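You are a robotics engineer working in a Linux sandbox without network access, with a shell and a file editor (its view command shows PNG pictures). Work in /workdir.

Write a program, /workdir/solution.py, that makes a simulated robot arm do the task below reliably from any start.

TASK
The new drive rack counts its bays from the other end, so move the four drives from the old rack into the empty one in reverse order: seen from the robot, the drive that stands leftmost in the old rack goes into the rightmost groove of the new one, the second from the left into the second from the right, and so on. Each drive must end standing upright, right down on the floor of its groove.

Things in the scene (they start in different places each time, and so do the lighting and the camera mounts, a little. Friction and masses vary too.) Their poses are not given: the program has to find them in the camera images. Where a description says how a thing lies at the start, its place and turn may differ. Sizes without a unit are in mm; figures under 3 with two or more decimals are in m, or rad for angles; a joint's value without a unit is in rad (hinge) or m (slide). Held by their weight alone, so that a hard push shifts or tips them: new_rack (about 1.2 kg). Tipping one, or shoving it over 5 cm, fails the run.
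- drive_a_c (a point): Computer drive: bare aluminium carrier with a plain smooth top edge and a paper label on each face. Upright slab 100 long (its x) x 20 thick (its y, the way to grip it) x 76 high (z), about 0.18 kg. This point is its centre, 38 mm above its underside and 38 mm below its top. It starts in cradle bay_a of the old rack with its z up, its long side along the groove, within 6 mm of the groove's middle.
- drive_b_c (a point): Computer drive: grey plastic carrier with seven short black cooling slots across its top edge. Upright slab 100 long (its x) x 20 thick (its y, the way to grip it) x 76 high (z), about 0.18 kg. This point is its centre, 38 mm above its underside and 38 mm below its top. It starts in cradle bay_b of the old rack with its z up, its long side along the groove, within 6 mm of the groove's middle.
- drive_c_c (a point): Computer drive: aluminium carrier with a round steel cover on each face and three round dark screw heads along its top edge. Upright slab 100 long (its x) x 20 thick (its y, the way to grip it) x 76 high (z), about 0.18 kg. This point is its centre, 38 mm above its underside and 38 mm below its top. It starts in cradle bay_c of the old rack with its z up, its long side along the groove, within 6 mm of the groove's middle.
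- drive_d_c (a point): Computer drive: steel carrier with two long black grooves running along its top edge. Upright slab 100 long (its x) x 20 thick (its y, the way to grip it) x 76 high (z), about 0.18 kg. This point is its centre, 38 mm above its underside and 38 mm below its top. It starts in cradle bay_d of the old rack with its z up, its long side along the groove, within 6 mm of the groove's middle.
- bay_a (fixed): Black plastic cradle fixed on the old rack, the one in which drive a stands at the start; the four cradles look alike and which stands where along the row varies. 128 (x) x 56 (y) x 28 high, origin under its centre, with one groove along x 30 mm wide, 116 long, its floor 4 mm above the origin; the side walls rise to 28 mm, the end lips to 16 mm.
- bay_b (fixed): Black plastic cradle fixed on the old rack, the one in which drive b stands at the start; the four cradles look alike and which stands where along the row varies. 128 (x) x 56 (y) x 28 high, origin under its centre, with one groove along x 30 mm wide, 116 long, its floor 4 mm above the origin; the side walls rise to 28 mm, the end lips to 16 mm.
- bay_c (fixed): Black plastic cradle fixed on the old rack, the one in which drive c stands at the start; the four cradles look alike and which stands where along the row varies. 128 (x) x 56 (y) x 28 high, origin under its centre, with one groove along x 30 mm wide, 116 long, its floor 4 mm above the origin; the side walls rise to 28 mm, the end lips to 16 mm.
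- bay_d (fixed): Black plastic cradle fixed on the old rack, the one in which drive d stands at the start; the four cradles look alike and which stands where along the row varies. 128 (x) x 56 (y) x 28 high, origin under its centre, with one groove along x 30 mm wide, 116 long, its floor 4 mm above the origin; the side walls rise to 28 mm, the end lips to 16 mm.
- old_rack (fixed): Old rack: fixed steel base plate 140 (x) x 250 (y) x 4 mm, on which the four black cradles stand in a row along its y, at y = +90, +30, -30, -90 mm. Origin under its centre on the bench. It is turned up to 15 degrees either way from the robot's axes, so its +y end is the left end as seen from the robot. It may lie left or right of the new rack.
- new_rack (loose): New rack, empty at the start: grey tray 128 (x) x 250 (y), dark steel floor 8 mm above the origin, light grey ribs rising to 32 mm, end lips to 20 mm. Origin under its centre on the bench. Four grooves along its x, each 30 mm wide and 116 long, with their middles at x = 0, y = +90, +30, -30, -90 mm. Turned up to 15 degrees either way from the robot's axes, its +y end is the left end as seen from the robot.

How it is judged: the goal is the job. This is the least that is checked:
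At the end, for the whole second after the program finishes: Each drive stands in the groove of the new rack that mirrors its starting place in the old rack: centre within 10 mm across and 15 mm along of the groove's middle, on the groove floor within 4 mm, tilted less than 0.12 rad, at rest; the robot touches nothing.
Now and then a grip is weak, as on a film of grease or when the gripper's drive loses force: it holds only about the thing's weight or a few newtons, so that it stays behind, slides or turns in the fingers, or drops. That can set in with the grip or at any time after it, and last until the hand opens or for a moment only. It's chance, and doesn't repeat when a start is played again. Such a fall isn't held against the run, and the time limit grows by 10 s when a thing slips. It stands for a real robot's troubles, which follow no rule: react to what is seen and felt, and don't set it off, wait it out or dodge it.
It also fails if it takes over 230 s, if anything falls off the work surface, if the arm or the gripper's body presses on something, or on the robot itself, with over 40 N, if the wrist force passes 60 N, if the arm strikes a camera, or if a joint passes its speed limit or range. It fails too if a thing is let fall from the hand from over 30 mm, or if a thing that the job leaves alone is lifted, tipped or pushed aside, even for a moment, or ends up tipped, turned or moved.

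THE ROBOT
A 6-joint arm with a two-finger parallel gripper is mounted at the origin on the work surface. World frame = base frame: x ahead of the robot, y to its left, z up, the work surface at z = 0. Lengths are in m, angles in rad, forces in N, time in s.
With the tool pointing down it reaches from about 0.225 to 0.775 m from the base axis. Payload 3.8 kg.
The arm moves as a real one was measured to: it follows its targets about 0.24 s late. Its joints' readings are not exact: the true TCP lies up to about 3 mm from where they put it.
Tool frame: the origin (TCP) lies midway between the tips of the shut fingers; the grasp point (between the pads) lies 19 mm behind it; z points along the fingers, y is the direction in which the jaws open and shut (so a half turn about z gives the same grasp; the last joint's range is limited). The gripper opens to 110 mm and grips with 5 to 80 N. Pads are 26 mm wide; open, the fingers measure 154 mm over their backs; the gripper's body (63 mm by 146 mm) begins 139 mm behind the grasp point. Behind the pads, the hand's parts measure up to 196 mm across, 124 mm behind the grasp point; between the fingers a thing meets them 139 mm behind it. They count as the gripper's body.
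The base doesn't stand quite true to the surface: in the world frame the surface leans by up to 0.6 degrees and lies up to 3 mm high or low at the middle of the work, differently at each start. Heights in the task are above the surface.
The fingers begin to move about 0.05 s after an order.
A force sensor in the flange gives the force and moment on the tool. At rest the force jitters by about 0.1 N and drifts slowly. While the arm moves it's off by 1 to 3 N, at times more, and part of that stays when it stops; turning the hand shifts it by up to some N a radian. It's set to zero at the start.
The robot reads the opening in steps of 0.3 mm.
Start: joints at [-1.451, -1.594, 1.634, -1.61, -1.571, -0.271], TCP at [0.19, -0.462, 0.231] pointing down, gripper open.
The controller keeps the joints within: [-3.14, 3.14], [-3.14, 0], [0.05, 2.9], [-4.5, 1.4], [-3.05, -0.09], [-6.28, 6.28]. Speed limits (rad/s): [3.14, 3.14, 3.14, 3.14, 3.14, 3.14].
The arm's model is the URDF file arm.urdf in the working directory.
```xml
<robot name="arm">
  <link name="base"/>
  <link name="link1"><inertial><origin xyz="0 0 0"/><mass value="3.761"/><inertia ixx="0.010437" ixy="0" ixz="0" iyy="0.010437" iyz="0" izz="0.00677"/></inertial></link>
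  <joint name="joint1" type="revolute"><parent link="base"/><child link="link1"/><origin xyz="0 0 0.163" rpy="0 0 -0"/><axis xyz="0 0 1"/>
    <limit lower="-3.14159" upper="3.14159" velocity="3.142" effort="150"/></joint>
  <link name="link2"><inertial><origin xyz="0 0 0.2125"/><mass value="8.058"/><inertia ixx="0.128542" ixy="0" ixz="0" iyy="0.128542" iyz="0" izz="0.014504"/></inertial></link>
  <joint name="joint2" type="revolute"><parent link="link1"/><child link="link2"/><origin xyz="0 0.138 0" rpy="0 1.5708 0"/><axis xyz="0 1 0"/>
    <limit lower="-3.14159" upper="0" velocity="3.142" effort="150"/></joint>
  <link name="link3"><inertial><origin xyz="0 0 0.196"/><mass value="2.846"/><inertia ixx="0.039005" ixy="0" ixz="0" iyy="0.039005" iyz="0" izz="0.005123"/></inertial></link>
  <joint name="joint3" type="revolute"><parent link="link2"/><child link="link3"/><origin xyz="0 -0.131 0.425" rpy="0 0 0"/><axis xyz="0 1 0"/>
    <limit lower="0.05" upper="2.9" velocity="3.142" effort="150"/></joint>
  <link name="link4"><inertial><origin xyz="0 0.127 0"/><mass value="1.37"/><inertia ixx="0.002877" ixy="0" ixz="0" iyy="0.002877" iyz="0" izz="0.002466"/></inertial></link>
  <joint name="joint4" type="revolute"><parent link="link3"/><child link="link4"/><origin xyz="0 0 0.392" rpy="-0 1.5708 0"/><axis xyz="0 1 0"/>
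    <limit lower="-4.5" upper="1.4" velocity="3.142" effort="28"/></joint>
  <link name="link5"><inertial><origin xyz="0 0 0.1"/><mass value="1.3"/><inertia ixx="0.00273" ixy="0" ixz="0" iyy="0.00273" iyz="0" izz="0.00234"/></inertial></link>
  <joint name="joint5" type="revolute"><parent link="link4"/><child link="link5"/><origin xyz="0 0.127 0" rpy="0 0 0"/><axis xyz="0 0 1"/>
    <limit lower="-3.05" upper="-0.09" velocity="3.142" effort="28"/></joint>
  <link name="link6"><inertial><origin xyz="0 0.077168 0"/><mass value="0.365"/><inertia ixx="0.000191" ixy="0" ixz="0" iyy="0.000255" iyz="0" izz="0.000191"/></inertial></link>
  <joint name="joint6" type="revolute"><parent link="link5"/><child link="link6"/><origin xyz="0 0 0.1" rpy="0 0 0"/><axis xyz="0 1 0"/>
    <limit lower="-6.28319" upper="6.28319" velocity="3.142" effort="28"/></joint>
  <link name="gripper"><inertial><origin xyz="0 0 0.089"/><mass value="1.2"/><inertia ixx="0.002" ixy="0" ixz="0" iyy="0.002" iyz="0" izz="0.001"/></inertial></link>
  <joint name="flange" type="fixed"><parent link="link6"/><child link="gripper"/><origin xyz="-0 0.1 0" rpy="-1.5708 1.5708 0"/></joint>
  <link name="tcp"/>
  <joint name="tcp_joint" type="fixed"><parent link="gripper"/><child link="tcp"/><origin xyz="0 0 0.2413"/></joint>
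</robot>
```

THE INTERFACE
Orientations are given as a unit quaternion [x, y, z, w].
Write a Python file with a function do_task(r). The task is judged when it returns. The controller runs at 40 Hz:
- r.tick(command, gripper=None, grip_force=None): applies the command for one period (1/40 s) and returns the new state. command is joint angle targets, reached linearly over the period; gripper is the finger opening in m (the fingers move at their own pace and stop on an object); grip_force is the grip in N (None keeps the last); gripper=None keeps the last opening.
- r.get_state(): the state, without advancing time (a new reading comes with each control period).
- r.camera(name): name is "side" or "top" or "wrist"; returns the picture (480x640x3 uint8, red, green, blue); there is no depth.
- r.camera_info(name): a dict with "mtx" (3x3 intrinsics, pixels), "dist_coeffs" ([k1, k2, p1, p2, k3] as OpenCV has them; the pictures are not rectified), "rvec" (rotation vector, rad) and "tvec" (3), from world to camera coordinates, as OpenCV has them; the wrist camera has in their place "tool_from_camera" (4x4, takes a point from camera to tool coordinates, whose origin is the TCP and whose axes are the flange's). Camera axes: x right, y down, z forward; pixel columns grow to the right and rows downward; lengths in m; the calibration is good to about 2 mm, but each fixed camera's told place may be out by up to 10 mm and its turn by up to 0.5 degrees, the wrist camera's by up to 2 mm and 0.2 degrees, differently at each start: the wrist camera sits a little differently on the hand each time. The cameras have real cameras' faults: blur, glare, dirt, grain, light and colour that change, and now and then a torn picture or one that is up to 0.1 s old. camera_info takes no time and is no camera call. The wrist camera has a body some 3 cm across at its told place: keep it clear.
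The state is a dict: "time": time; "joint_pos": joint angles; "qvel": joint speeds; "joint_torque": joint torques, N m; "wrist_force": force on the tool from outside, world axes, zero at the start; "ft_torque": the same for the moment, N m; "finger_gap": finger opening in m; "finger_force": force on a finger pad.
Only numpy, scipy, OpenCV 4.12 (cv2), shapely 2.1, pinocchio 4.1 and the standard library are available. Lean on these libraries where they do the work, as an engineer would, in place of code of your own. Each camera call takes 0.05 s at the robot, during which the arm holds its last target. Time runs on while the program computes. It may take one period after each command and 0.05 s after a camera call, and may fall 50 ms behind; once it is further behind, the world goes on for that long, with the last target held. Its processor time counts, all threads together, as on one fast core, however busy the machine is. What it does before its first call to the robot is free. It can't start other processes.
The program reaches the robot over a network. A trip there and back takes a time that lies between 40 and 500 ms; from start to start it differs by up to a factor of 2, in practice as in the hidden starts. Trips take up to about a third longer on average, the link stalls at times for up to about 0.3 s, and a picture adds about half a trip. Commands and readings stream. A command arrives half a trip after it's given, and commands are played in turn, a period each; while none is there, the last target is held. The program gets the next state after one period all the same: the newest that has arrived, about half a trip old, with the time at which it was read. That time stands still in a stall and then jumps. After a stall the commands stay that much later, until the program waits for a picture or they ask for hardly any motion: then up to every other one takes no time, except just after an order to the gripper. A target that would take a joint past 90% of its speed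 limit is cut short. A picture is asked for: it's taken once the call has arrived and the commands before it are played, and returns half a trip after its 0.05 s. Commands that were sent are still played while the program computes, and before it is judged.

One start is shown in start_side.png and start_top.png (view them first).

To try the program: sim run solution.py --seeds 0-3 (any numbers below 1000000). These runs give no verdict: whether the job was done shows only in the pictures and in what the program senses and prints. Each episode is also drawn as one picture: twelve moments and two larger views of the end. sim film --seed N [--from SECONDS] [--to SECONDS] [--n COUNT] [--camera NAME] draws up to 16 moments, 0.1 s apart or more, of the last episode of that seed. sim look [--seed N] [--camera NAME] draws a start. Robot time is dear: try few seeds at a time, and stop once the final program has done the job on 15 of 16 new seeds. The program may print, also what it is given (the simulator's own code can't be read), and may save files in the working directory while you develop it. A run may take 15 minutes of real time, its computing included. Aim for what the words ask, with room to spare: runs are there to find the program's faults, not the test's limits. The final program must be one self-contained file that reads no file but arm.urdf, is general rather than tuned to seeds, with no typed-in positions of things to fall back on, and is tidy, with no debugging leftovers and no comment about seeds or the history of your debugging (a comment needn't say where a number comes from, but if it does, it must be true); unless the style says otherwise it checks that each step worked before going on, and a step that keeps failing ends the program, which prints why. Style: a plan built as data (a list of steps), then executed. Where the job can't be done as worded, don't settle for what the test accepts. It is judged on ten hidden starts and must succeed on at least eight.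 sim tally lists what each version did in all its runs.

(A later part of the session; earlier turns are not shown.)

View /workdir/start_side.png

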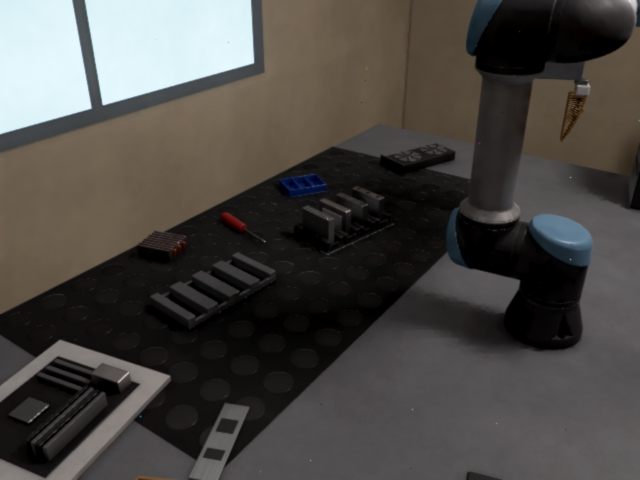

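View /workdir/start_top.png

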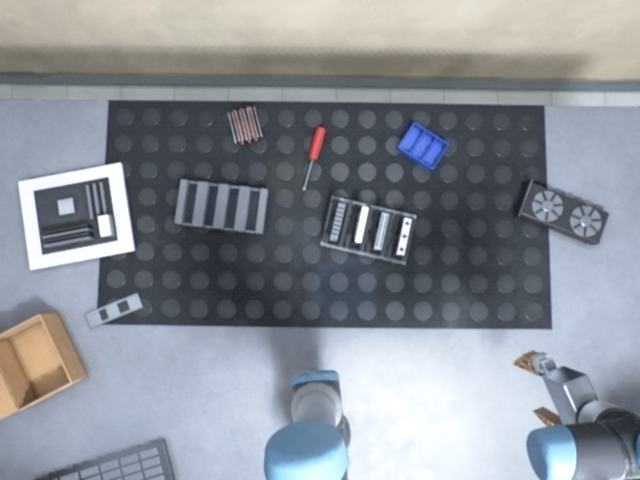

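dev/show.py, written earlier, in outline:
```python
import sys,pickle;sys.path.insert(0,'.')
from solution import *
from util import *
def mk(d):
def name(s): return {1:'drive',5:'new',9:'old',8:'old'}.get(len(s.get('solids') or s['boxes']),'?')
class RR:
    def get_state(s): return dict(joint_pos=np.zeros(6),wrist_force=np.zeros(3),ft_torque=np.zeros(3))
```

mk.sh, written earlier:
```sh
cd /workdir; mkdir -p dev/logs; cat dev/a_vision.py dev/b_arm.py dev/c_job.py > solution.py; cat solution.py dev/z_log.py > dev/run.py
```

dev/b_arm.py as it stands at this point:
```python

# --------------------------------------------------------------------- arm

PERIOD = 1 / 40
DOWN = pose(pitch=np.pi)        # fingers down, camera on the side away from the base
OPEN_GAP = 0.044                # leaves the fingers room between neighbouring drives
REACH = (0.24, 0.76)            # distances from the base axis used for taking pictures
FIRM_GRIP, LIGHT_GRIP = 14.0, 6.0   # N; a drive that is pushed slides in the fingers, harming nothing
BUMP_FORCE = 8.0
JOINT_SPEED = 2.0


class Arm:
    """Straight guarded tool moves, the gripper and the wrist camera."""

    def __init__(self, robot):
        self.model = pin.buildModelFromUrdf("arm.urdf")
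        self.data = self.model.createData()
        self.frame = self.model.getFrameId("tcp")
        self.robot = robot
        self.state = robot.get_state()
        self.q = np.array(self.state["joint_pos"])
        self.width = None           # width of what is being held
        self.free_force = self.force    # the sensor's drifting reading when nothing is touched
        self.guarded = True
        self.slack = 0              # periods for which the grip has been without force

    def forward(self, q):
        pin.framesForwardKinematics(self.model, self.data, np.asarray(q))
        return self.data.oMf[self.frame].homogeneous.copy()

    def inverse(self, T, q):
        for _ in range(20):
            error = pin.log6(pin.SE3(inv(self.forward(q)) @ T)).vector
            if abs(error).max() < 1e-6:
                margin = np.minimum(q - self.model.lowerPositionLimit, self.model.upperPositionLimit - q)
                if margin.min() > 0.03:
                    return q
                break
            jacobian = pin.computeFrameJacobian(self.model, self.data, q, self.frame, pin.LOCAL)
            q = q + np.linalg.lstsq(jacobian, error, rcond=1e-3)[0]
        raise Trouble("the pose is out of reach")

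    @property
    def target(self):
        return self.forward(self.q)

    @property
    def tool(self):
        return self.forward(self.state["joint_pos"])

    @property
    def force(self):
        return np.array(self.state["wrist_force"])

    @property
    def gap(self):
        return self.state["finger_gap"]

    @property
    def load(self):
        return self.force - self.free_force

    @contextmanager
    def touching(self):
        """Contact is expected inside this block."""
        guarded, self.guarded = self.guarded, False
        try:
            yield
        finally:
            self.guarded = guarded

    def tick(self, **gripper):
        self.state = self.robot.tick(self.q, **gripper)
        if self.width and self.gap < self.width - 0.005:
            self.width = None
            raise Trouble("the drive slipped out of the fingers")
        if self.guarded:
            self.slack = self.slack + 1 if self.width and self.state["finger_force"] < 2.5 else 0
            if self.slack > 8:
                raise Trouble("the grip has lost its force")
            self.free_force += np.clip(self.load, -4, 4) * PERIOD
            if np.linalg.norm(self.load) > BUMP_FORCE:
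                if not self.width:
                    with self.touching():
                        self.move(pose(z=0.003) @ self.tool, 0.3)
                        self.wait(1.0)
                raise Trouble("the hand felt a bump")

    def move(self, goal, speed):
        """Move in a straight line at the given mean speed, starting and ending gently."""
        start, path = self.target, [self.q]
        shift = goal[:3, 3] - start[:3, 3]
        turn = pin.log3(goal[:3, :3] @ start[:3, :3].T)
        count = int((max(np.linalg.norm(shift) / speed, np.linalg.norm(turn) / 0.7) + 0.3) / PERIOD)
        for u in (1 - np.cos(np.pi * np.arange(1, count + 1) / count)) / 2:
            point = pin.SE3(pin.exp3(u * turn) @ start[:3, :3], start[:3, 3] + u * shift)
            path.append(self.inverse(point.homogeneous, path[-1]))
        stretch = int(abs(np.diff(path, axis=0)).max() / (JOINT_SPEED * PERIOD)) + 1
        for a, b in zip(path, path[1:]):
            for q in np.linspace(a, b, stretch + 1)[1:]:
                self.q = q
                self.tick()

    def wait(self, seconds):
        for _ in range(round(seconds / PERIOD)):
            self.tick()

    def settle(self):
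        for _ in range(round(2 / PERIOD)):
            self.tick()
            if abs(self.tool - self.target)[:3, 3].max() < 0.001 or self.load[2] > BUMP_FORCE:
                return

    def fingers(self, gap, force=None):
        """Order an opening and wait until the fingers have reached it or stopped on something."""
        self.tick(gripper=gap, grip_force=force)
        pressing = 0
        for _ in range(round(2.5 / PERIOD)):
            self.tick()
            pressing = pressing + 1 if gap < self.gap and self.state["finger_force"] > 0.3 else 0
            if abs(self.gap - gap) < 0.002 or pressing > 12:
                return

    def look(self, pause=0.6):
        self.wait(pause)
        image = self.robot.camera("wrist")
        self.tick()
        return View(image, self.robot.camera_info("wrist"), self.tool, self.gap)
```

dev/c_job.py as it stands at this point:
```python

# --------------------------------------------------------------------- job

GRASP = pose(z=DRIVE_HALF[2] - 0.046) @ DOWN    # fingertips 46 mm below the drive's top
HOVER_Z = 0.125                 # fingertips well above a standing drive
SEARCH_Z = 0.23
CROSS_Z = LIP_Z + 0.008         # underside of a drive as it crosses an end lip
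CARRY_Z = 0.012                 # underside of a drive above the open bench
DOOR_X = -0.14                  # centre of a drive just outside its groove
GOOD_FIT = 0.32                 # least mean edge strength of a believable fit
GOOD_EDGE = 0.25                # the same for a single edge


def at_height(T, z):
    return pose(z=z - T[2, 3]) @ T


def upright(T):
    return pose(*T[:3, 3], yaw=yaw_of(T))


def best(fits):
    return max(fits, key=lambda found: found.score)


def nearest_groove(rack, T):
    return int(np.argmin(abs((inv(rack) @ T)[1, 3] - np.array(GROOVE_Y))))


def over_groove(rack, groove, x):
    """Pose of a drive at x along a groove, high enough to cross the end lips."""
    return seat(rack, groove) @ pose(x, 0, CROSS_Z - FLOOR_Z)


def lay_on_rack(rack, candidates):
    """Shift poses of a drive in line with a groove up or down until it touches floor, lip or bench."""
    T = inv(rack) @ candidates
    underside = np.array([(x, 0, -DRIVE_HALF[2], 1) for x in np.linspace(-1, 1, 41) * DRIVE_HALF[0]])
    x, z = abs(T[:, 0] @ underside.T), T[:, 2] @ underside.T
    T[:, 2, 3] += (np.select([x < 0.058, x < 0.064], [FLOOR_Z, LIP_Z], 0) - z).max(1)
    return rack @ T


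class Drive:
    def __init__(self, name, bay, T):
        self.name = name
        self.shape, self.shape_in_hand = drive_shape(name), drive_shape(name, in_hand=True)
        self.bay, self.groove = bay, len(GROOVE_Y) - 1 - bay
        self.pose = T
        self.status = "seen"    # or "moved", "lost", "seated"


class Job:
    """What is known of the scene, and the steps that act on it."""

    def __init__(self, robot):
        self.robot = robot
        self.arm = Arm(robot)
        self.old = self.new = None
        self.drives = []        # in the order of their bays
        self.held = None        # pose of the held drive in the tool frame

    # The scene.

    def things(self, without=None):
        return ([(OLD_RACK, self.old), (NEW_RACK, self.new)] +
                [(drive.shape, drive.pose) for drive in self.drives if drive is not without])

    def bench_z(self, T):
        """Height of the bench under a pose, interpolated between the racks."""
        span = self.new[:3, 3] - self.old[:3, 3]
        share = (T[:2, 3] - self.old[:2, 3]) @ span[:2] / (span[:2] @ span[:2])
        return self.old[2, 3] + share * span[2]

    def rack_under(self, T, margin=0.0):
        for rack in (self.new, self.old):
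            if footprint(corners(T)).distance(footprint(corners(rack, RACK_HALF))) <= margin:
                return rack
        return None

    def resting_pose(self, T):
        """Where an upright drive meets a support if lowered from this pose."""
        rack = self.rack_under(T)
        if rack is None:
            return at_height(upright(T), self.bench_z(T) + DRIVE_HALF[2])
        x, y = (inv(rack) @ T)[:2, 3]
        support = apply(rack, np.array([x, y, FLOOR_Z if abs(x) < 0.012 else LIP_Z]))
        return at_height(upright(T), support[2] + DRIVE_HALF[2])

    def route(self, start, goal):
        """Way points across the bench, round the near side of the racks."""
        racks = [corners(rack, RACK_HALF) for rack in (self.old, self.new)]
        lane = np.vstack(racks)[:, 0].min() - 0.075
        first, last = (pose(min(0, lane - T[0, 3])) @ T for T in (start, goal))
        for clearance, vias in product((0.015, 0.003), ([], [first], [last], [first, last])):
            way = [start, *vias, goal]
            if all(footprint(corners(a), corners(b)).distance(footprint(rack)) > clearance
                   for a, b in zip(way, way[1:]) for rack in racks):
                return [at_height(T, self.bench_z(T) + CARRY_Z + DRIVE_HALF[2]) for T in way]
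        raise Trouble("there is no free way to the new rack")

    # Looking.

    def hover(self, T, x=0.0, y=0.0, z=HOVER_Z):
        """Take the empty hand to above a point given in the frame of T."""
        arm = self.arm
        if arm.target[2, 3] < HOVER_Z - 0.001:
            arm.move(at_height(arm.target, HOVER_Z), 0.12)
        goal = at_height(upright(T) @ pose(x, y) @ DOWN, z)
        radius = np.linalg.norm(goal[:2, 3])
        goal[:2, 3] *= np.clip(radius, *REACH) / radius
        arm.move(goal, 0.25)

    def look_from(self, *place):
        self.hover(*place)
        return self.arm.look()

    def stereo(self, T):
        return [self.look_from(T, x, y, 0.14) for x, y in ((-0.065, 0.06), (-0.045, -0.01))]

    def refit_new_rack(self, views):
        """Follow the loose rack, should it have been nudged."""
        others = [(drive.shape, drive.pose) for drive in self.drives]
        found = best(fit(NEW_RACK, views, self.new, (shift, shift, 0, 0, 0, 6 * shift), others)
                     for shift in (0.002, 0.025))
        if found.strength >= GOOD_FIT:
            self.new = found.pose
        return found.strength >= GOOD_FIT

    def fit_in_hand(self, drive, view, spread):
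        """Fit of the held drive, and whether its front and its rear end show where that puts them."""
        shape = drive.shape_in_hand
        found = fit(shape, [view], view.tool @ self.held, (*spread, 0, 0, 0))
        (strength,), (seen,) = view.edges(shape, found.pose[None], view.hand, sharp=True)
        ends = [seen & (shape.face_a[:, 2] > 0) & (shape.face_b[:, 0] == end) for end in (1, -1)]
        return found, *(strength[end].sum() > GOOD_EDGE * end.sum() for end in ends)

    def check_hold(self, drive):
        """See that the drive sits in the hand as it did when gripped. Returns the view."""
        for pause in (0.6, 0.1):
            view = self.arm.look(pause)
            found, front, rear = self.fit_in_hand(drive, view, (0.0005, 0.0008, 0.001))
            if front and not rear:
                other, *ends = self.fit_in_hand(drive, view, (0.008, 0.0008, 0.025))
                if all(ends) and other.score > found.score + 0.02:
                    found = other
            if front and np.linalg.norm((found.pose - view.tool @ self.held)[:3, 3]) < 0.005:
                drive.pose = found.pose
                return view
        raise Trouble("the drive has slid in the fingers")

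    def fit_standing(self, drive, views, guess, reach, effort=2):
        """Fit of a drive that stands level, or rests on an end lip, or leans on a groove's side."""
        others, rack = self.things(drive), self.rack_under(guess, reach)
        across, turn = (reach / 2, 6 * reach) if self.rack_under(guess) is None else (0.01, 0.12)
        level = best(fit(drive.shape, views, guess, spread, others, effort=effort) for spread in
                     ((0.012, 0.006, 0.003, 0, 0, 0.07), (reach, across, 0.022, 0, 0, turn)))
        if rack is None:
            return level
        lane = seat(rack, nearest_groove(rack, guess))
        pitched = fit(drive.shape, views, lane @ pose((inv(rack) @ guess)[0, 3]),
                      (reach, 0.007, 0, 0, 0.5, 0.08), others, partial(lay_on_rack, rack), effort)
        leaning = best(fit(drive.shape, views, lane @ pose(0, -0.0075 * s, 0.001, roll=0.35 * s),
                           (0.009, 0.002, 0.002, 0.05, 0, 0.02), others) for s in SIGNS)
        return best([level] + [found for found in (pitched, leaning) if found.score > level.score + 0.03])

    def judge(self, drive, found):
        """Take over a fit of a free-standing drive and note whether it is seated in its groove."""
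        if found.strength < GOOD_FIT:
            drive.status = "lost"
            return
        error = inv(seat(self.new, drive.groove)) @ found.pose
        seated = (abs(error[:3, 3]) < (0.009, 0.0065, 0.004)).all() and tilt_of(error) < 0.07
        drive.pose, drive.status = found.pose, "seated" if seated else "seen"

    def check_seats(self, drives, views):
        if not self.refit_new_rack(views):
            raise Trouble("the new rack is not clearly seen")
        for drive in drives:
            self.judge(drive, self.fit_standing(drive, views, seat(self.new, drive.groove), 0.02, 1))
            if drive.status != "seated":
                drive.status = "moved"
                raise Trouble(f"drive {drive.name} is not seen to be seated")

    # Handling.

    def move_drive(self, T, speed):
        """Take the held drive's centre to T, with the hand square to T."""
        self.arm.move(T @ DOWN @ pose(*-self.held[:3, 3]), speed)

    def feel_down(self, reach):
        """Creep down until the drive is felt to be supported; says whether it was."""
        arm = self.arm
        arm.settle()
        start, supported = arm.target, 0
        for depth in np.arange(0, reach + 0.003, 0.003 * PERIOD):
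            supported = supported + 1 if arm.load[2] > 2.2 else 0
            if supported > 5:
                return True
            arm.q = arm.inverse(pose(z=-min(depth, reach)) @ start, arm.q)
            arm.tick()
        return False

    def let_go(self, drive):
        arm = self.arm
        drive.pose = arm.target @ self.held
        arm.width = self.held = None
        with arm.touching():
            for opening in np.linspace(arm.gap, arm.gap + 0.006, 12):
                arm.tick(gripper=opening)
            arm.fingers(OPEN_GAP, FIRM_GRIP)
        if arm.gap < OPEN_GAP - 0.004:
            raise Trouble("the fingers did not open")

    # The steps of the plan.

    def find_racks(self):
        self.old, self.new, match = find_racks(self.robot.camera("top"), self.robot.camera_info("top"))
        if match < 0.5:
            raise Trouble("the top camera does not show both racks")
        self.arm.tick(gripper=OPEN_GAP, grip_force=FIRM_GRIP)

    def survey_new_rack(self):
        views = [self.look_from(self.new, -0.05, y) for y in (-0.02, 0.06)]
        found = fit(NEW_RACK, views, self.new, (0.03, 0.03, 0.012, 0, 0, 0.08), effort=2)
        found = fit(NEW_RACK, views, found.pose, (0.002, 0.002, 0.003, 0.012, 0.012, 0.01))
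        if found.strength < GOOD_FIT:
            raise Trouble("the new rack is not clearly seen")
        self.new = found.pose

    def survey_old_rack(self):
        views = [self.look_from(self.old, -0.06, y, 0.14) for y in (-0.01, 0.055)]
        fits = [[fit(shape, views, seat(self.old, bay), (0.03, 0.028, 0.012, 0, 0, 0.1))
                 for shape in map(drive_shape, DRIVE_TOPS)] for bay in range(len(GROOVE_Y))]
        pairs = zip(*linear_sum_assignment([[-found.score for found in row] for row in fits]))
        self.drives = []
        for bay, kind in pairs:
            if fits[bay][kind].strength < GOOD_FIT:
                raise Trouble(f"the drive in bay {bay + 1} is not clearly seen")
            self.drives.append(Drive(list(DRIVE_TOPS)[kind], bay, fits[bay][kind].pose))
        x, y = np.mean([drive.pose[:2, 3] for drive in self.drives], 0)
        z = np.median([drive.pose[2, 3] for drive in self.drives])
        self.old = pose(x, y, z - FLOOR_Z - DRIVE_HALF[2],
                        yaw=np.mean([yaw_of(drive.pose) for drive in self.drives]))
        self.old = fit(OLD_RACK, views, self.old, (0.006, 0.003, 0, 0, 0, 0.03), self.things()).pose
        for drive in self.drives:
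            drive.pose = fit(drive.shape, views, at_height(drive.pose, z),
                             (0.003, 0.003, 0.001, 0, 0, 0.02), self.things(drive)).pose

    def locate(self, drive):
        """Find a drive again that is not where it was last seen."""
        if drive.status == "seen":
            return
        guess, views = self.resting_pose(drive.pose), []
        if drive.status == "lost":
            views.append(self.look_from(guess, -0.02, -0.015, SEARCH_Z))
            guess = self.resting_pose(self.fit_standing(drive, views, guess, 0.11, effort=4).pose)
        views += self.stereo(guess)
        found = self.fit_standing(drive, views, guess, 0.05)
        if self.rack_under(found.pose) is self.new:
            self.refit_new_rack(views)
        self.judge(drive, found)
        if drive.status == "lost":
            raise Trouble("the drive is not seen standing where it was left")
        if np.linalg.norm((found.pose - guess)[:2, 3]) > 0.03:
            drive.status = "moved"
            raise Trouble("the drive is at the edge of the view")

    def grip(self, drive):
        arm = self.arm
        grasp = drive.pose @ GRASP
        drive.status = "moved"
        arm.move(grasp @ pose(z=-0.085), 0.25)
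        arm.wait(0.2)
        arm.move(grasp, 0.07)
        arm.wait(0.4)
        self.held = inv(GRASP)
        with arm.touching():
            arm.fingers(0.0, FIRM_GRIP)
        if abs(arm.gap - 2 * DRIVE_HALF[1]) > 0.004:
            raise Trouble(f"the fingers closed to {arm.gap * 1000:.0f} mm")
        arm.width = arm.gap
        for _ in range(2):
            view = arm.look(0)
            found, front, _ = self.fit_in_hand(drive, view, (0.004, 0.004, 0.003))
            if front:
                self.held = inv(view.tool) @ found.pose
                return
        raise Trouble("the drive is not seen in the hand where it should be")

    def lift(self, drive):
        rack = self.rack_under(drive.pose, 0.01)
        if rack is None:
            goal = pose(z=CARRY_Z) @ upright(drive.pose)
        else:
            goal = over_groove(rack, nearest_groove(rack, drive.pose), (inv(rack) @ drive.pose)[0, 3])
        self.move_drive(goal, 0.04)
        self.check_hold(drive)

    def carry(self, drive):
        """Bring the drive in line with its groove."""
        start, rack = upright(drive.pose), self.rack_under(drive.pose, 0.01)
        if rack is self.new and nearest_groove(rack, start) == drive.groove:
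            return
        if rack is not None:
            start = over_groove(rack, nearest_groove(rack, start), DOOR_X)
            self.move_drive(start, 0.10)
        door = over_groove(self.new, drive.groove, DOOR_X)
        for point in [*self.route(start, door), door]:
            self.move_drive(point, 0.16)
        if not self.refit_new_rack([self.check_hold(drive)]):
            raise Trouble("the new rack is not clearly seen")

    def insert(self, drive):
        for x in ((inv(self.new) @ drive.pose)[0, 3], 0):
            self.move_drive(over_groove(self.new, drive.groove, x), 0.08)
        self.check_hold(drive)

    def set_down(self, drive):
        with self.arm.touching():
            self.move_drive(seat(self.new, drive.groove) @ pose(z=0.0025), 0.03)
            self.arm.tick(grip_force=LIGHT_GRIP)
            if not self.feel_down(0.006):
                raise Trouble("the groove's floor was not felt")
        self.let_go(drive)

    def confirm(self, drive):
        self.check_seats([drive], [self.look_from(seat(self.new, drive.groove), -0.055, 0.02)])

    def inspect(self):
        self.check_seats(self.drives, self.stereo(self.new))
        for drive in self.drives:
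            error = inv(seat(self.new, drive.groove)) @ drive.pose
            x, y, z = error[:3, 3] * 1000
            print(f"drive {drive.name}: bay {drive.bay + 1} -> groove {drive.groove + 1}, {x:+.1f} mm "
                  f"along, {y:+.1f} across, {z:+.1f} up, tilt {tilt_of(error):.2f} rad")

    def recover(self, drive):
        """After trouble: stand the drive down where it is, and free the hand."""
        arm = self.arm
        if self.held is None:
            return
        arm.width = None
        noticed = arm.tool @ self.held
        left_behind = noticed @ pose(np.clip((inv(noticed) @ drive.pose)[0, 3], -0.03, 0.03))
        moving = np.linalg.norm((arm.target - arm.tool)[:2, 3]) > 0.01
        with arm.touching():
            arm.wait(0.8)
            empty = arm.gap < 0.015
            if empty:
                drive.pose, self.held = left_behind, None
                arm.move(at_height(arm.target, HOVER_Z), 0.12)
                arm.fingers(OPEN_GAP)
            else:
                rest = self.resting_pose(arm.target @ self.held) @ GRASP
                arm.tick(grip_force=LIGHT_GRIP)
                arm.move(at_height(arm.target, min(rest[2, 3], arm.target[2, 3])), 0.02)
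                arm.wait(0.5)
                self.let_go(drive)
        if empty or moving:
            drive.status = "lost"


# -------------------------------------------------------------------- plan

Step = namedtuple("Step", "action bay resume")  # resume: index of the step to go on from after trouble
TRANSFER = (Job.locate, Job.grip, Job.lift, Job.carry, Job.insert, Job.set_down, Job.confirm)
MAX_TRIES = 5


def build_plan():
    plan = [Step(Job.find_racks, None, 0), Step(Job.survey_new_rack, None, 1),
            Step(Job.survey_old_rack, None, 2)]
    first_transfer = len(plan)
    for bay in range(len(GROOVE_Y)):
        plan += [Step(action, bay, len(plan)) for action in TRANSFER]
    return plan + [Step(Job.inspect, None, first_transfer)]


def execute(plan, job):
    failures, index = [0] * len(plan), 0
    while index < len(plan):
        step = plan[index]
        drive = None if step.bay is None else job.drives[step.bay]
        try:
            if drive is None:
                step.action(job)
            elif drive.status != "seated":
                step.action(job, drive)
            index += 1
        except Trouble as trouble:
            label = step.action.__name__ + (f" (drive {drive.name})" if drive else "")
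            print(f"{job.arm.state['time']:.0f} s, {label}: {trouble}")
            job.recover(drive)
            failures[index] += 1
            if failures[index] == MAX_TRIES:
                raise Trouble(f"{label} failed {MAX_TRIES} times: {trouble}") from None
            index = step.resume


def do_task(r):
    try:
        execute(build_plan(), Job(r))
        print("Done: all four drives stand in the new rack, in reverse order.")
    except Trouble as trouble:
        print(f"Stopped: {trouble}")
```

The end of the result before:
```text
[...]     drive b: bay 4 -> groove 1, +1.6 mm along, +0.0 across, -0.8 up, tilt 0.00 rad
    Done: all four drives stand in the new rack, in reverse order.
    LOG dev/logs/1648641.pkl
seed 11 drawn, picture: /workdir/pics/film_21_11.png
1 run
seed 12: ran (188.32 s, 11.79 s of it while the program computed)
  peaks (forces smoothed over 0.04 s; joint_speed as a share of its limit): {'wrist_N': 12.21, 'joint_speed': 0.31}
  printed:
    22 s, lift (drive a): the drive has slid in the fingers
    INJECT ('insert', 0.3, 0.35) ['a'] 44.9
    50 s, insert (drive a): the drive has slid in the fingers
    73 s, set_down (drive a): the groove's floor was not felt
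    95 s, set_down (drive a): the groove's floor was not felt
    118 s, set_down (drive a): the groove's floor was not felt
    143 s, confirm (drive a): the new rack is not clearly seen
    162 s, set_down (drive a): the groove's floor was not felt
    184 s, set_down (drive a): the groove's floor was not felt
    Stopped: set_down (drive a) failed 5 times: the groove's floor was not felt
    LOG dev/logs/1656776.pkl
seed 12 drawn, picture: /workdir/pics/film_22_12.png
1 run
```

```bash
cd /workdir; python3 dev/show.py 1656776 fits 0 8; python3 dev/show.py 1656776 fits 35 82; python3 dev/show.py 1656776 st 44.5 54 10; python3 dev/show.py 1656776 im 43 82
```

View /workdir/dev/m.png

```text
0.0 find_racks []
0.8 survey_new_rack []
      new [ 505.9  165.1   -1.4 |   0.0   0.0 -11.2] [   1.1   -5.8   -1.4 |   0.0   0.0   0.8] 0.41 0.55
      new [ 506.0  165.0   -1.3 |   0.5  -0.4 -11.4] [   0.1   -0.1    0.1 |   0.5  -0.4  -0.1] 0.42 0.57
7.3 survey_old_rack []
      drive [ 538.1  -75.1   45.6 |   0.0   0.0  -8.9] [  -8.1   -6.3   -0.4 |   0.0   0.0   0.1] 0.25 0.46
      drive [ 537.3  -73.1   36.6 |   0.0   0.0  -9.1] [  -9.2   -4.5   -9.4 |   0.0   0.0  -0.1] 0.14 0.31
      drive [ 537.3  -73.1   36.6 |   0.0   0.0  -9.1] [  -9.2   -4.5   -9.4 |   0.0   0.0  -0.1] 0.17 0.34
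      drive [ 537.2  -73.2   36.5 |   0.0   0.0  -8.7] [  -9.2   -4.6   -9.5 |   0.0   0.0   0.3] 0.16 0.33
      drive [ 528.1 -133.7   55.9 |   0.0   0.0 -10.4] [  -8.8   -5.7    9.9 |   0.0   0.0  -1.4] 0.21 0.44
      drive [ 526.7 -132.3   45.7 |   0.0   0.0 -10.3] [ -10.3   -4.7   -0.3 |   0.0   0.0  -1.3] 0.40 0.64
      drive [ 526.8 -132.4   45.4 |   0.0   0.0 -10.3] [ -10.3   -4.7   -0.6 |   0.0   0.0  -1.3] 0.21 0.40
      drive [ 526.8 -132.4   45.4 |   0.0   0.0 -10.3] [ -10.3   -4.7   -0.6 |   0.0   0.0  -1.3] 0.18 0.37
      drive [ 518.6 -194.7   54.8 |   0.0   0.0 -10.7] [  -8.6   -7.6    8.8 |   0.0   0.0  -1.7] 0.25 0.49
      drive [ 517.1 -195.8   44.9 |   0.0   0.0 -10.6] [ -10.0   -8.8   -1.1 |   0.0   0.0  -1.6] 0.23 0.43
      drive [ 517.0 -195.8   44.8 |   0.0   0.0 -10.5] [ -10.0   -8.9   -1.2 |   0.0   0.0  -1.5] 0.43 0.68
      drive [ 517.1 -195.7   45.0 |   0.0   0.0 -10.6] [ -10.0   -8.8   -1.0 |   0.0   0.0  -1.6] 0.24 0.45
      drive [ 507.7 -250.1   54.3 |   0.0   0.0 -10.6] [ -10.8   -4.0    8.3 |   0.0   0.0  -1.6] 0.22 0.42
      drive [ 505.7 -253.3   44.2 |   0.0   0.0 -10.3] [ -12.2   -7.4   -1.8 |   0.0   0.0  -1.3] 0.20 0.38
      drive [ 505.7 -253.3   44.3 |   0.0   0.0 -10.3] [ -12.2   -7.4   -1.7 |   0.0   0.0  -1.3] 0.25 0.44
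      drive [ 505.7 -253.3   44.3 |   0.0   0.0 -10.3] [ -12.2   -7.4   -1.7 |   0.0   0.0  -1.3] 0.42 0.63
      old [ 520.2 -163.2   -0.8 |   0.0   0.0  -9.6] [  -1.8    0.6    0.0 |   0.0   0.0   0.4] 0.18 0.39
      drive [ 538.1  -75.1   45.6 |   0.0   0.0  -8.8] [  -0.0   -0.0    0.4 |   0.0   0.0   0.1] 0.26 0.48
      drive [ 526.8 -132.3   45.7 |   0.0   0.0 -10.3] [   0.0    0.0    0.5 |   0.0   0.0   0.0] 0.40 0.64
      drive [ 517.0 -195.8   44.8 |   0.0   0.0 -10.5] [  -0.0    0.0   -0.4 |   0.0   0.0   0.0] 0.43 0.68
      drive [ 505.7 -253.3   44.3 |   0.0   0.0 -10.3] [  -0.0   -0.0   -0.9 |   0.0   0.0   0.0] 0.42 0.65
36.0 lift ['a']
      drive [ 538.1  -74.9   65.0 |   0.0   0.0  -9.6] [   0.0   -0.0   -0.0 |  -0.0   0.0   0.0] 0.29 0.55
38.3 carry ['a']
      drive [ 350.3  103.9   62.7 |   0.5  -0.4 -11.4] [   0.0   -0.0    0.0 |  -0.0   0.0   0.0] 0.31 0.58
      new [ 506.6  164.9   -1.3 |   0.5  -0.4 -11.3] [   0.6   -0.0    0.0 |   0.0   0.0   0.0] 0.12 0.55
      new [ 506.4  165.0   -1.3 |   0.5  -0.4 -11.2] [   0.4    0.0    0.0 |   0.0   0.0   0.2] 0.12 0.56
44.6 insert ['a']
      drive [ 487.7   76.8   63.8 |   0.5  -0.4 -11.2] [  -0.5    0.5   -0.0 |   0.0   0.0  -0.0] -0.01 0.11
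      drive [ 487.7   76.8   63.8 |   0.5  -0.4 -11.2] [  -0.5    0.5   -0.0 |   0.0   0.0  -0.0] -0.02 0.10
49.6 recover ['a']
53.3 locate ['a']
      drive [ 496.2   75.7   42.4 |   0.0   0.0 -12.1] [   7.9    1.0   -1.5 |   0.0   0.0  -0.9] 0.22 0.42
      drive [ 495.6   74.9   35.0 |   0.0   0.0 -11.7] [   7.4    0.1   -8.9 |   0.0   0.0  -0.5] 0.29 0.51
      drive [ 496.3   75.9   44.0 |   0.5  -0.4 -11.9] [   7.9    1.0    0.0 |   0.0   0.1  -0.7] 0.19 0.38
      drive [ 497.7   84.3   46.4 | -16.9  -0.5 -11.5] [   7.5    1.5    2.0 |   2.6   0.0  -0.3] -0.02 0.12
      drive [ 493.9   68.7   46.1 |  20.2  -0.2 -11.9] [   6.8    1.3    0.8 |  -0.4   0.0  -0.8] -0.01 0.13
      new [ 508.2  166.3   -1.3 |   0.5  -0.4 -11.9] [   1.5    1.6    0.0 |   0.0   0.0  -0.7] -0.09 0.04
      new [ 511.0  187.5   -1.1 |   0.5  -0.4 -12.9] [   0.2   23.0    0.0 |   0.0   0.0  -1.7] -0.06 0.07
58.4 grip ['a']
      drive [ 495.7   73.7   35.5 |  -0.0  -0.0 -11.7] [   0.3   -1.2    0.5 |   0.0   0.0  -0.0] 0.33 0.60
63.7 lift ['a']
      drive [ 495.3   74.9   63.8 |   0.5  -0.4 -11.2] [   0.0    0.0    0.0 |   0.0   0.0  -0.0] 0.31 0.58
66.2 carry ['a']
66.2 insert ['a']
      drive [ 488.2   76.3   63.8 |   0.5  -0.4 -11.2] [   0.0    0.0    0.0 |  -0.0   0.0  -0.0] 0.32 0.59
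68.4 set_down ['a']
73.2 recover ['a']
75.8 locate ['a']
      drive [ 489.7   76.5   40.9 |   0.0   0.0 -11.4] [   1.2    0.4   -3.0 |   0.0   0.0  -0.2] 0.20 0.39
      drive [ 489.2   76.0   35.8 |   0.0   0.0 -11.2] [   0.8   -0.2   -8.2 |   0.0   0.0   0.0] 0.30 0.52
      drive [ 490.0   77.0   44.0 |   0.5  -0.5 -10.9] [   1.4    0.9    0.0 |   0.0  -0.0   0.3] 0.16 0.34
      drive [ 492.2   85.3   46.4 | -16.8  -0.2 -10.7] [   1.9    1.4    2.0 |   2.7   0.0   0.5] -0.02 0.11
      drive [ 487.4   69.9   46.7 |  20.2  -0.4 -11.2] [   0.2    1.5    1.4 |  -0.3   0.0  -0.0] -0.02 0.12
      new [ 505.4  163.5   -1.3 |   0.5  -0.4 -10.5] [  -0.7   -1.7    0.0 |   0.0   0.0   0.7] -0.10 0.03
      new [ 521.9  185.5   -1.0 |   0.5  -0.4 -10.3] [  11.3   23.2    0.0 |   0.0   0.0   0.9] -0.06 0.06
80.9 grip ['a']
      drive [ 488.8   74.8   35.6 |  -0.0  -0.0 -11.2] [  -0.3   -1.2   -0.2 |  -0.0   0.0  -0.0] 0.32 0.59
44.59 [350.5 105.1  55.2] cz 55.3 [ 0.1 -1.3 -2.7] [0.05 0.03 0.02] gap 19.2 f 14.0
45.02 [350.5 105.1  55.2] cz 55.3 [ 0.6 -0.9 -2.6] [0.05 0.04 0.03] gap 19.2 f 14.0
45.32 [350.5 105.1  55.2] cz 55.3 [ 0.3 -0.9 -2.8] [0.06 0.05 0.03] gap 19.2 f 14.0
45.54 [350.5 105.   55.2] cz 55.4 [ 0.  -1.1 -2.9] [0.05 0.04 0.04] gap 19.2 f 14.0
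45.82 [351.  104.7  55.3] cz 55.6 [ 0.4 -1.1 -0.5] [0.03 0.07 0.03] gap 20.9 f 0.0
46.07 [356.2 103.6  55.3] cz 55.8 [-0.6 -1.2 -0.7] [0.07 0.17 0.01] gap 18.6 f 14.0
46.30 [368.2 101.3  55.4] cz 56.0 [-0.4 -0.9 -0.5] [-0.    0.12  0.  ] gap 18.6 f 14.0
46.52 [385.1  97.9  55.6] cz 56.1 [-1.8 -1.3 -0.1] [ 0.01  0.54 -0.  ] gap 18.6 f 14.0
46.81 [412.3  92.5  55.9] cz 56.3 [-2.2 -0.9 -0. ] [-0.09  0.58 -0.01] gap 18.6 f 14.0
47.05 [436.9  87.6  56. ] cz 56.3 [-1.6 -1.7 -0.7] [-0.01  0.51  0.01] gap 18.6 f 14.0
47.31 [460.7  82.9  56.2] cz 56.3 [-0.9 -0.6 -0.3] [-0.05  0.49  0.02] gap 18.6 f 14.0
47.57 [478.1  79.4  56.2] cz 56.3 [-0.9 -1.8 -0.5] [-0.06  0.45  0.02] gap 18.6 f 14.0
48.70 [488.3  77.4  56.2] cz 56.3 [-1.7 -1.   0.3] [-0.1   0.5  -0.02] gap 18.6 f 14.0
49.87 [488.3  77.4  56.2] cz 56.3 [-1.9 -0.9  0.3] [-0.13  0.51 -0.02] gap 18.6 f 14.0
50.12 [488.3  77.4  56.2] cz 56.3 [-1.8 -0.9  0.1] [-0.11  0.51 -0.03] gap 18.6 f 14.0
50.37 [488.3  77.4  56.2] cz 56.3 [-1.9 -0.8  0.2] [-0.12  0.5  -0.02] gap 18.6 f 14.0
50.61 [488.3  77.4  56.2] cz 56.2 [-1.7 -0.9 -0. ] [-0.11  0.51 -0.02] gap 18.6 f 14.0
50.86 [488.3  77.4  56.2] cz 53.4 [-2.2 -1.3  0.1] [-0.11  0.5  -0.03] gap 18.6 f 14.0
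51.11 [488.3  77.4  56.2] cz 48.0 [-1.9 -1.1 -0. ] [-0.09  0.47 -0.02] gap 19.6 f 6.0
51.37 [488.6  77.3  55.8] cz 41.9 [-2.9 -1.3  7.6] [-0.12  0.9  -0.03] gap 19.6 f 6.0
51.62 [489.2  77.3  53. ] cz 37.4 [-1.1 -1.3 11. ] [-0.22  0.33 -0.02] gap 19.6 f 6.0
51.84 [489.3  77.2  48.5] cz 35.9 [-0.1 -2.4 11.1] [-0.24  0.14 -0.01] gap 19.6 f 6.0
52.12 [489.3  77.2  42.3] cz 35.9 [ 0.  -1.2 10.8] [-0.25  0.08 -0.04] gap 19.6 f 6.0
52.36 [489.3  77.2  38.4] cz 35.9 [-0.1 -1.9 10.6] [-0.23  0.06 -0.03] gap 19.9 f 6.0
52.62 [489.3  77.2  37. ] cz 35.9 [-0.1 -1.6 11.6] [-0.25  0.21 -0.05] gap 19.9 f 6.0
52.86 [489.3  77.2  36.8] cz 35.9 [-0.1 -1.4 11.5] [-0.25  0.24 -0.04] gap 19.9 f 6.0
53.12 [488.5  77.4  35.9] cz 35.9 [ 0.2 -1.2  0.7] [0.01 0.07 0.05] gap 23.8 f 0.0
53.38 [488.5  77.4  35.9] cz 36.4 [ 0.2 -1.2  0.6] [0.01 0.07 0.03] gap 43.4 f 0.0
53.60 [488.5  77.4  35.9] cz 53.5 [ 0.4 -1.3  0.8] [0.01 0.06 0.04] gap 44.0 f 0.0
53.87 [488.5  77.4  35.9] cz 85.6 [ 0.4 -1.   1. ] [0.   0.06 0.04] gap 44.0 f 0.0
```

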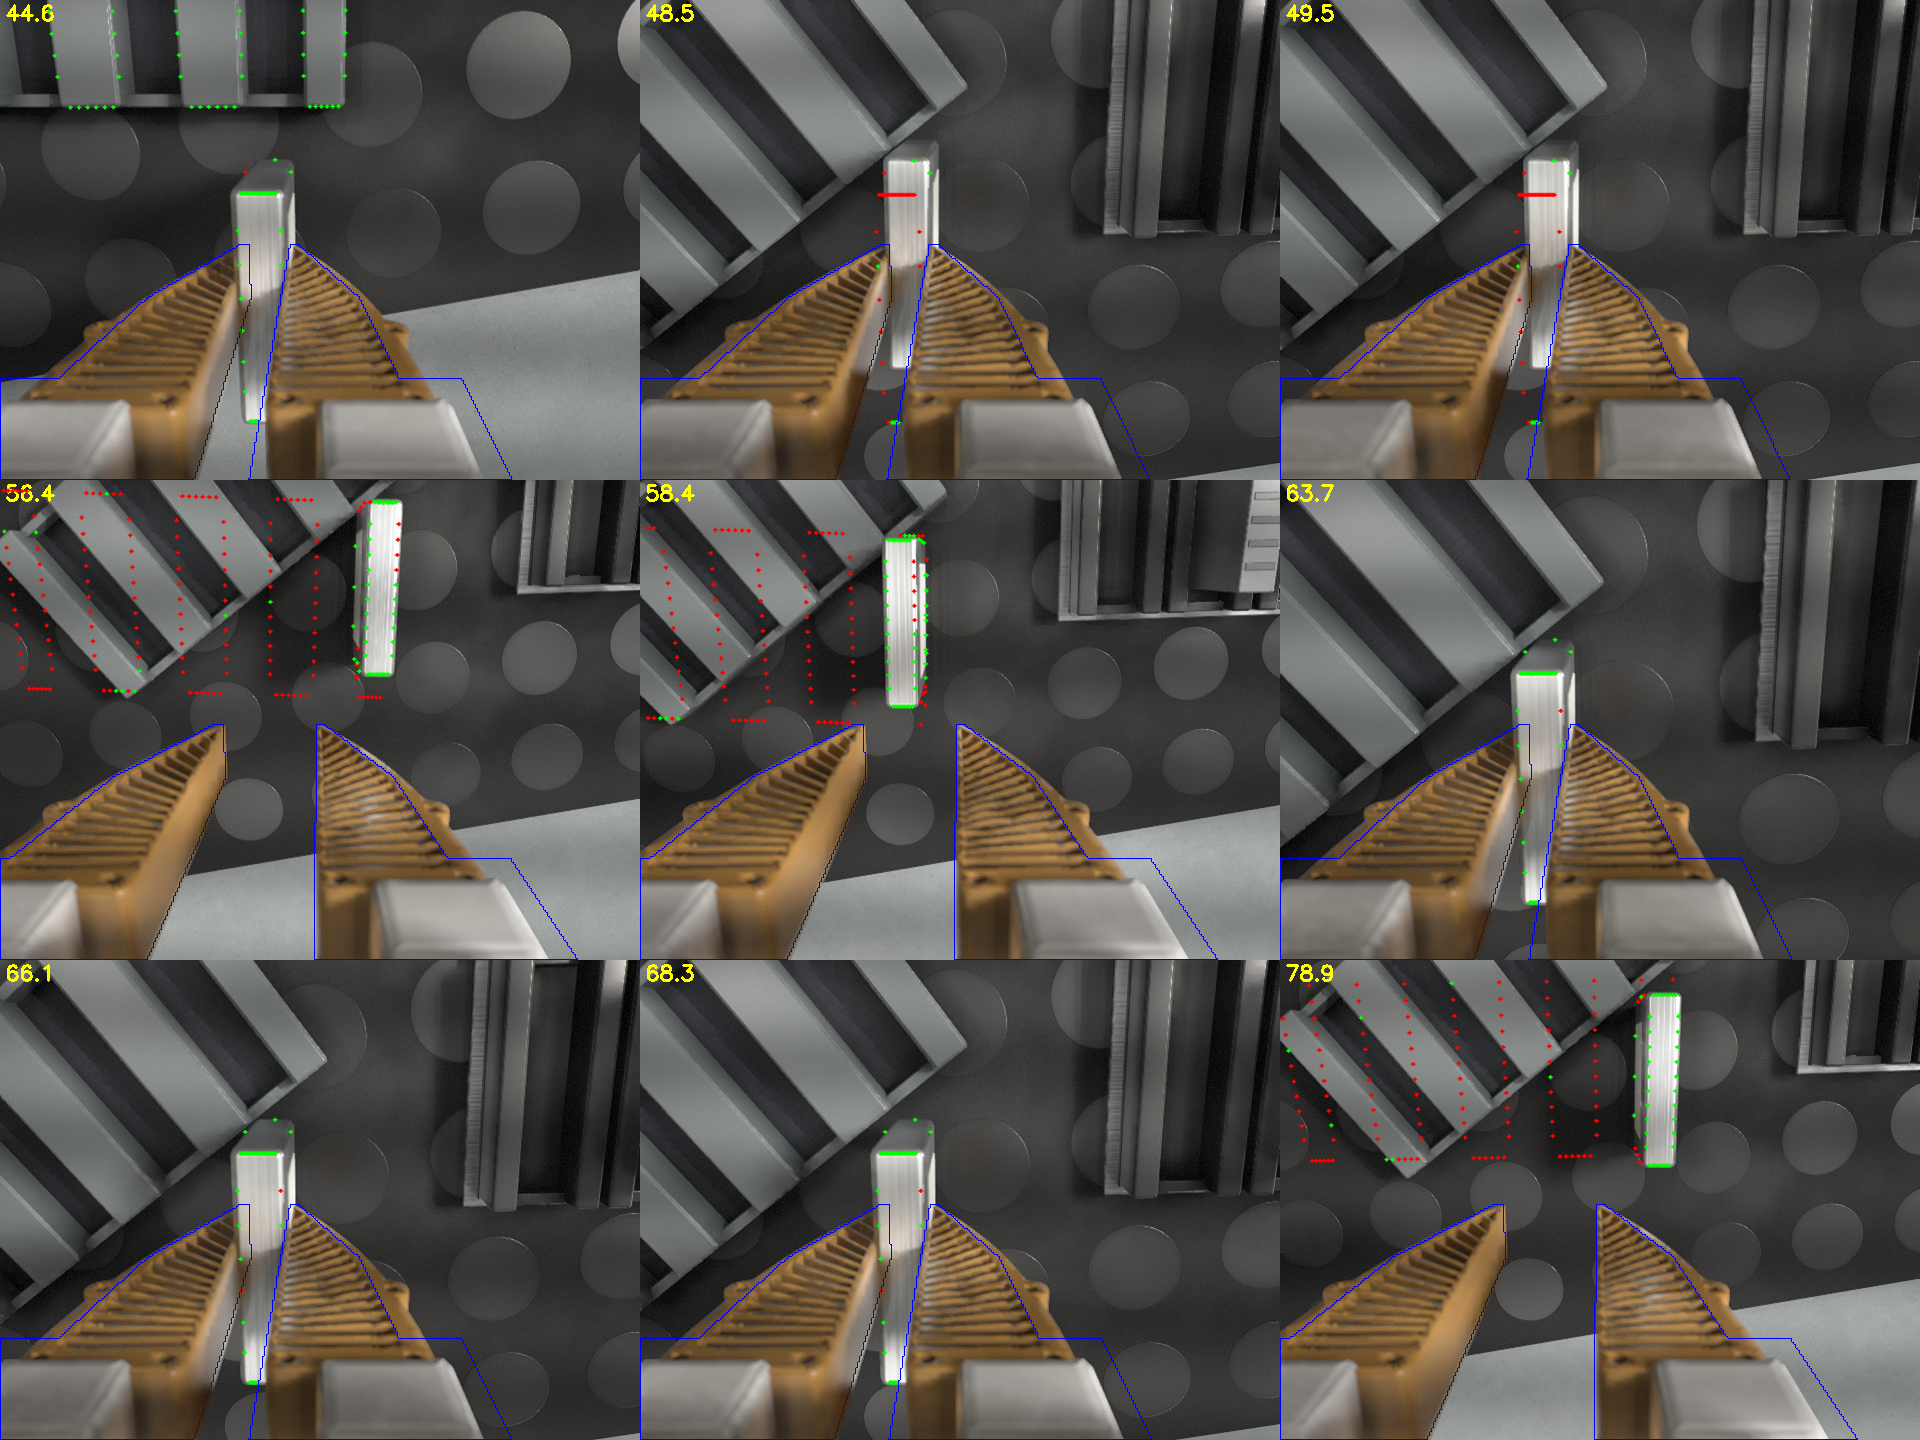

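```bash
cd /workdir; python3 - <<'E'
import sys;sys.path.insert(0,'dev')
from show import *
for n in (1500538,1499949,1499129,1500497,1648641):
    L=load(n);S=np.array(L['st']);o={'insert':[],'carry':[]}
    for a,b in zip(L['steps'],L['steps'][1:]):
        if a[0] in o and b[2]>a[2]:
            t=S[a[2]:b[2],10:12]-S[a[2]-1,10:12];o[a[0]].append(float(np.linalg.norm(t,axis=1).max().round(2)))
    print(n,o)
def rep(s,a,b):
    assert a in s,a
    return s.replace(a,b)
s=open('dev/b_arm.py').read()
s=rep(s,'''    def move(self, goal, speed):
        """Move in a straight line at the given mean speed, starting and ending gently."""
''','''    def move(self, goal, speed, max_moment=np.inf):
        """Move in a straight line at the given mean speed, starting and ending gently.

        A limit on the change of the wrist moment catches side pushes too light to show as a force.
        """
''')
s=rep(s,'''        for a, b in zip(path, path[1:]):
''','''        moment, resisted = np.array(self.state["ft_torque"]), 0
        for a, b in zip(path, path[1:]):
''')
s=rep(s,'''                self.q = q
                self.tick()
''','''                self.q = q
                self.tick()
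                change = np.linalg.norm((self.state["ft_torque"] - moment)[:2])
                resisted = resisted + 1 if change > max_moment else 0
                if resisted > 2:
                    raise Trouble("the drive met resistance")
''')
open('dev/b_arm.py','w').write(s)
s=open('dev/c_job.py').read()
s=rep(s,"def move_drive(self, T, speed):","def move_drive(self, T, speed, max_moment=np.inf):")
s=rep(s,"pose(*-self.held[:3, 3]), speed)","pose(*-self.held[:3, 3]), speed, max_moment)")
s=rep(s,"GOOD_FIT = 0.32 ","SILL_X = -0.10                  # the same with its front end just past the lip\nGOOD_FIT = 0.32 ")
a=s.index("    def insert(");b=s.index("    def set_down(")
s=s[:a]+'''    def insert(self, drive):
        """Enter in two checked stages: the rack slides easily, and a sunken drive would push it."""
        start = (inv(self.new) @ drive.pose)[0, 3]
        self.move_drive(over_groove(self.new, drive.groove, start), 0.04)
        if start < SILL_X - 0.005:
            self.move_drive(over_groove(self.new, drive.groove, SILL_X), 0.06)
            self.refit_new_rack([self.check_hold(drive)])
        self.move_drive(over_groove(self.new, drive.groove, 0), 0.032, max_moment=0.22)
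        self.check_hold(drive)

'''+s[b:]
a=s.index("    def refit_new_rack(");b=s.index("    def fit_in_hand(")
s=s[:a]+'''    def refit_new_rack(self, views):
        """Follow the loose rack and the drives in it, should it have been nudged."""
        others = [(drive.shape, drive.pose) for drive in self.drives]
        found = best(fit(NEW_RACK, views, self.new, spread, others) for spread in
                     ((0.002, 0.002, 0, 0, 0, 0.012), (0.025, 0.02, 0, 0, 0, 0.15)))
        if found.strength < GOOD_FIT:
            found = fit(NEW_RACK, views, self.new, (0.05, 0.028, 0, 0, 0, 0.5), others, effort=4)
        if found.strength < GOOD_FIT:
            raise Trouble("the new rack is not clearly seen")
        for drive in self.drives:
            if drive.status == "seated":
                drive.pose = found.pose @ inv(self.new) @ drive.pose
        self.new = found.pose

'''+s[b:]
s=rep(s,'''        if not self.refit_new_rack(views):
            raise Trouble("the new rack is not clearly seen")
''','''        self.refit_new_rack(views)
''')
s=rep(s,'''        if not self.refit_new_rack([self.check_hold(drive)]):
            raise Trouble("the new rack is not clearly seen")
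''','''        self.refit_new_rack([self.check_hold(drive)])
''')
s=rep(s,'''        found = self.fit_standing(drive, views, guess, 0.05)
        if self.rack_under(found.pose) is self.new:
            self.refit_new_rack(views)
''','''        if self.rack_under(guess, 0.01) is self.new:
            self.refit_new_rack(views)
        found = self.fit_standing(drive, views, guess, 0.05)
''')
open('dev/c_job.py','w').write(s)
E
sh dev/mk.sh
(cat dev/run.py; sed "s/EVENTS/[('insert',0.2,0.35),('insert',2.1,0.35),('insert',2.9,0.35),('insert',2.3,0.2)]/" dev/inj.py) > dev/i2.py
sim run dev/i2.py --seeds 12
```

```text
1500538 {'insert': [0.1, 0.1, 0.11, 0.16], 'carry': [0.2, 0.15, 0.27, 0.21]}
1499949 {'insert': [0.11, 0.08, 0.08, 0.14], 'carry': [0.16, 0.15, 0.15, 0.13]}
1499129 {'insert': [0.08, 0.07, 0.1, 0.08], 'carry': [0.13, 0.15, 0.16, 0.15]}
1500497 {'insert': [0.07, 0.06, 0.07, 0.07], 'carry': [0.24, 0.14, 0.18, 0.27]}
1648641 {'insert': [0.07, 0.07, 0.07, 0.07, 0.08], 'carry': [3.27, 0.15, 0.1, 0.14, 0.22, 0.03, 0.28]}
seed 12: stopped at 250.01 s: out of time (250.01 s, 18.09 s of it while the program computed)
  peaks (forces smoothed over 0.04 s; joint_speed as a share of its limit): {'wrist_N': 12.27, 'joint_speed': 0.31}
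  printed:
    INJECT ('insert', 0.2, 0.35) ['a'] 27.3
    31 s, insert (drive a): the drive has slid in the fingers
    INJECT ('insert', 2.1, 0.35) ['b'] 78.3
    80 s, insert (drive b): the drive met resistance
    122 s, lift (drive c): the drive has slid in the fingers
    INJECT ('insert', 2.9, 0.35) ['c'] 147.3
    150 s, insert (drive c): the hand felt a bump
    INJECT ('insert', 2.3, 0.2) ['d'] 201.9
    204 s, insert (drive d): the drive met resistance
    224 s, lift (drive d): the drive has slid in the fingers
    LOG dev/logs/1692825.pkl
seed 12 drawn, picture: /workdir/pics/film_23_12.png
1 run
```

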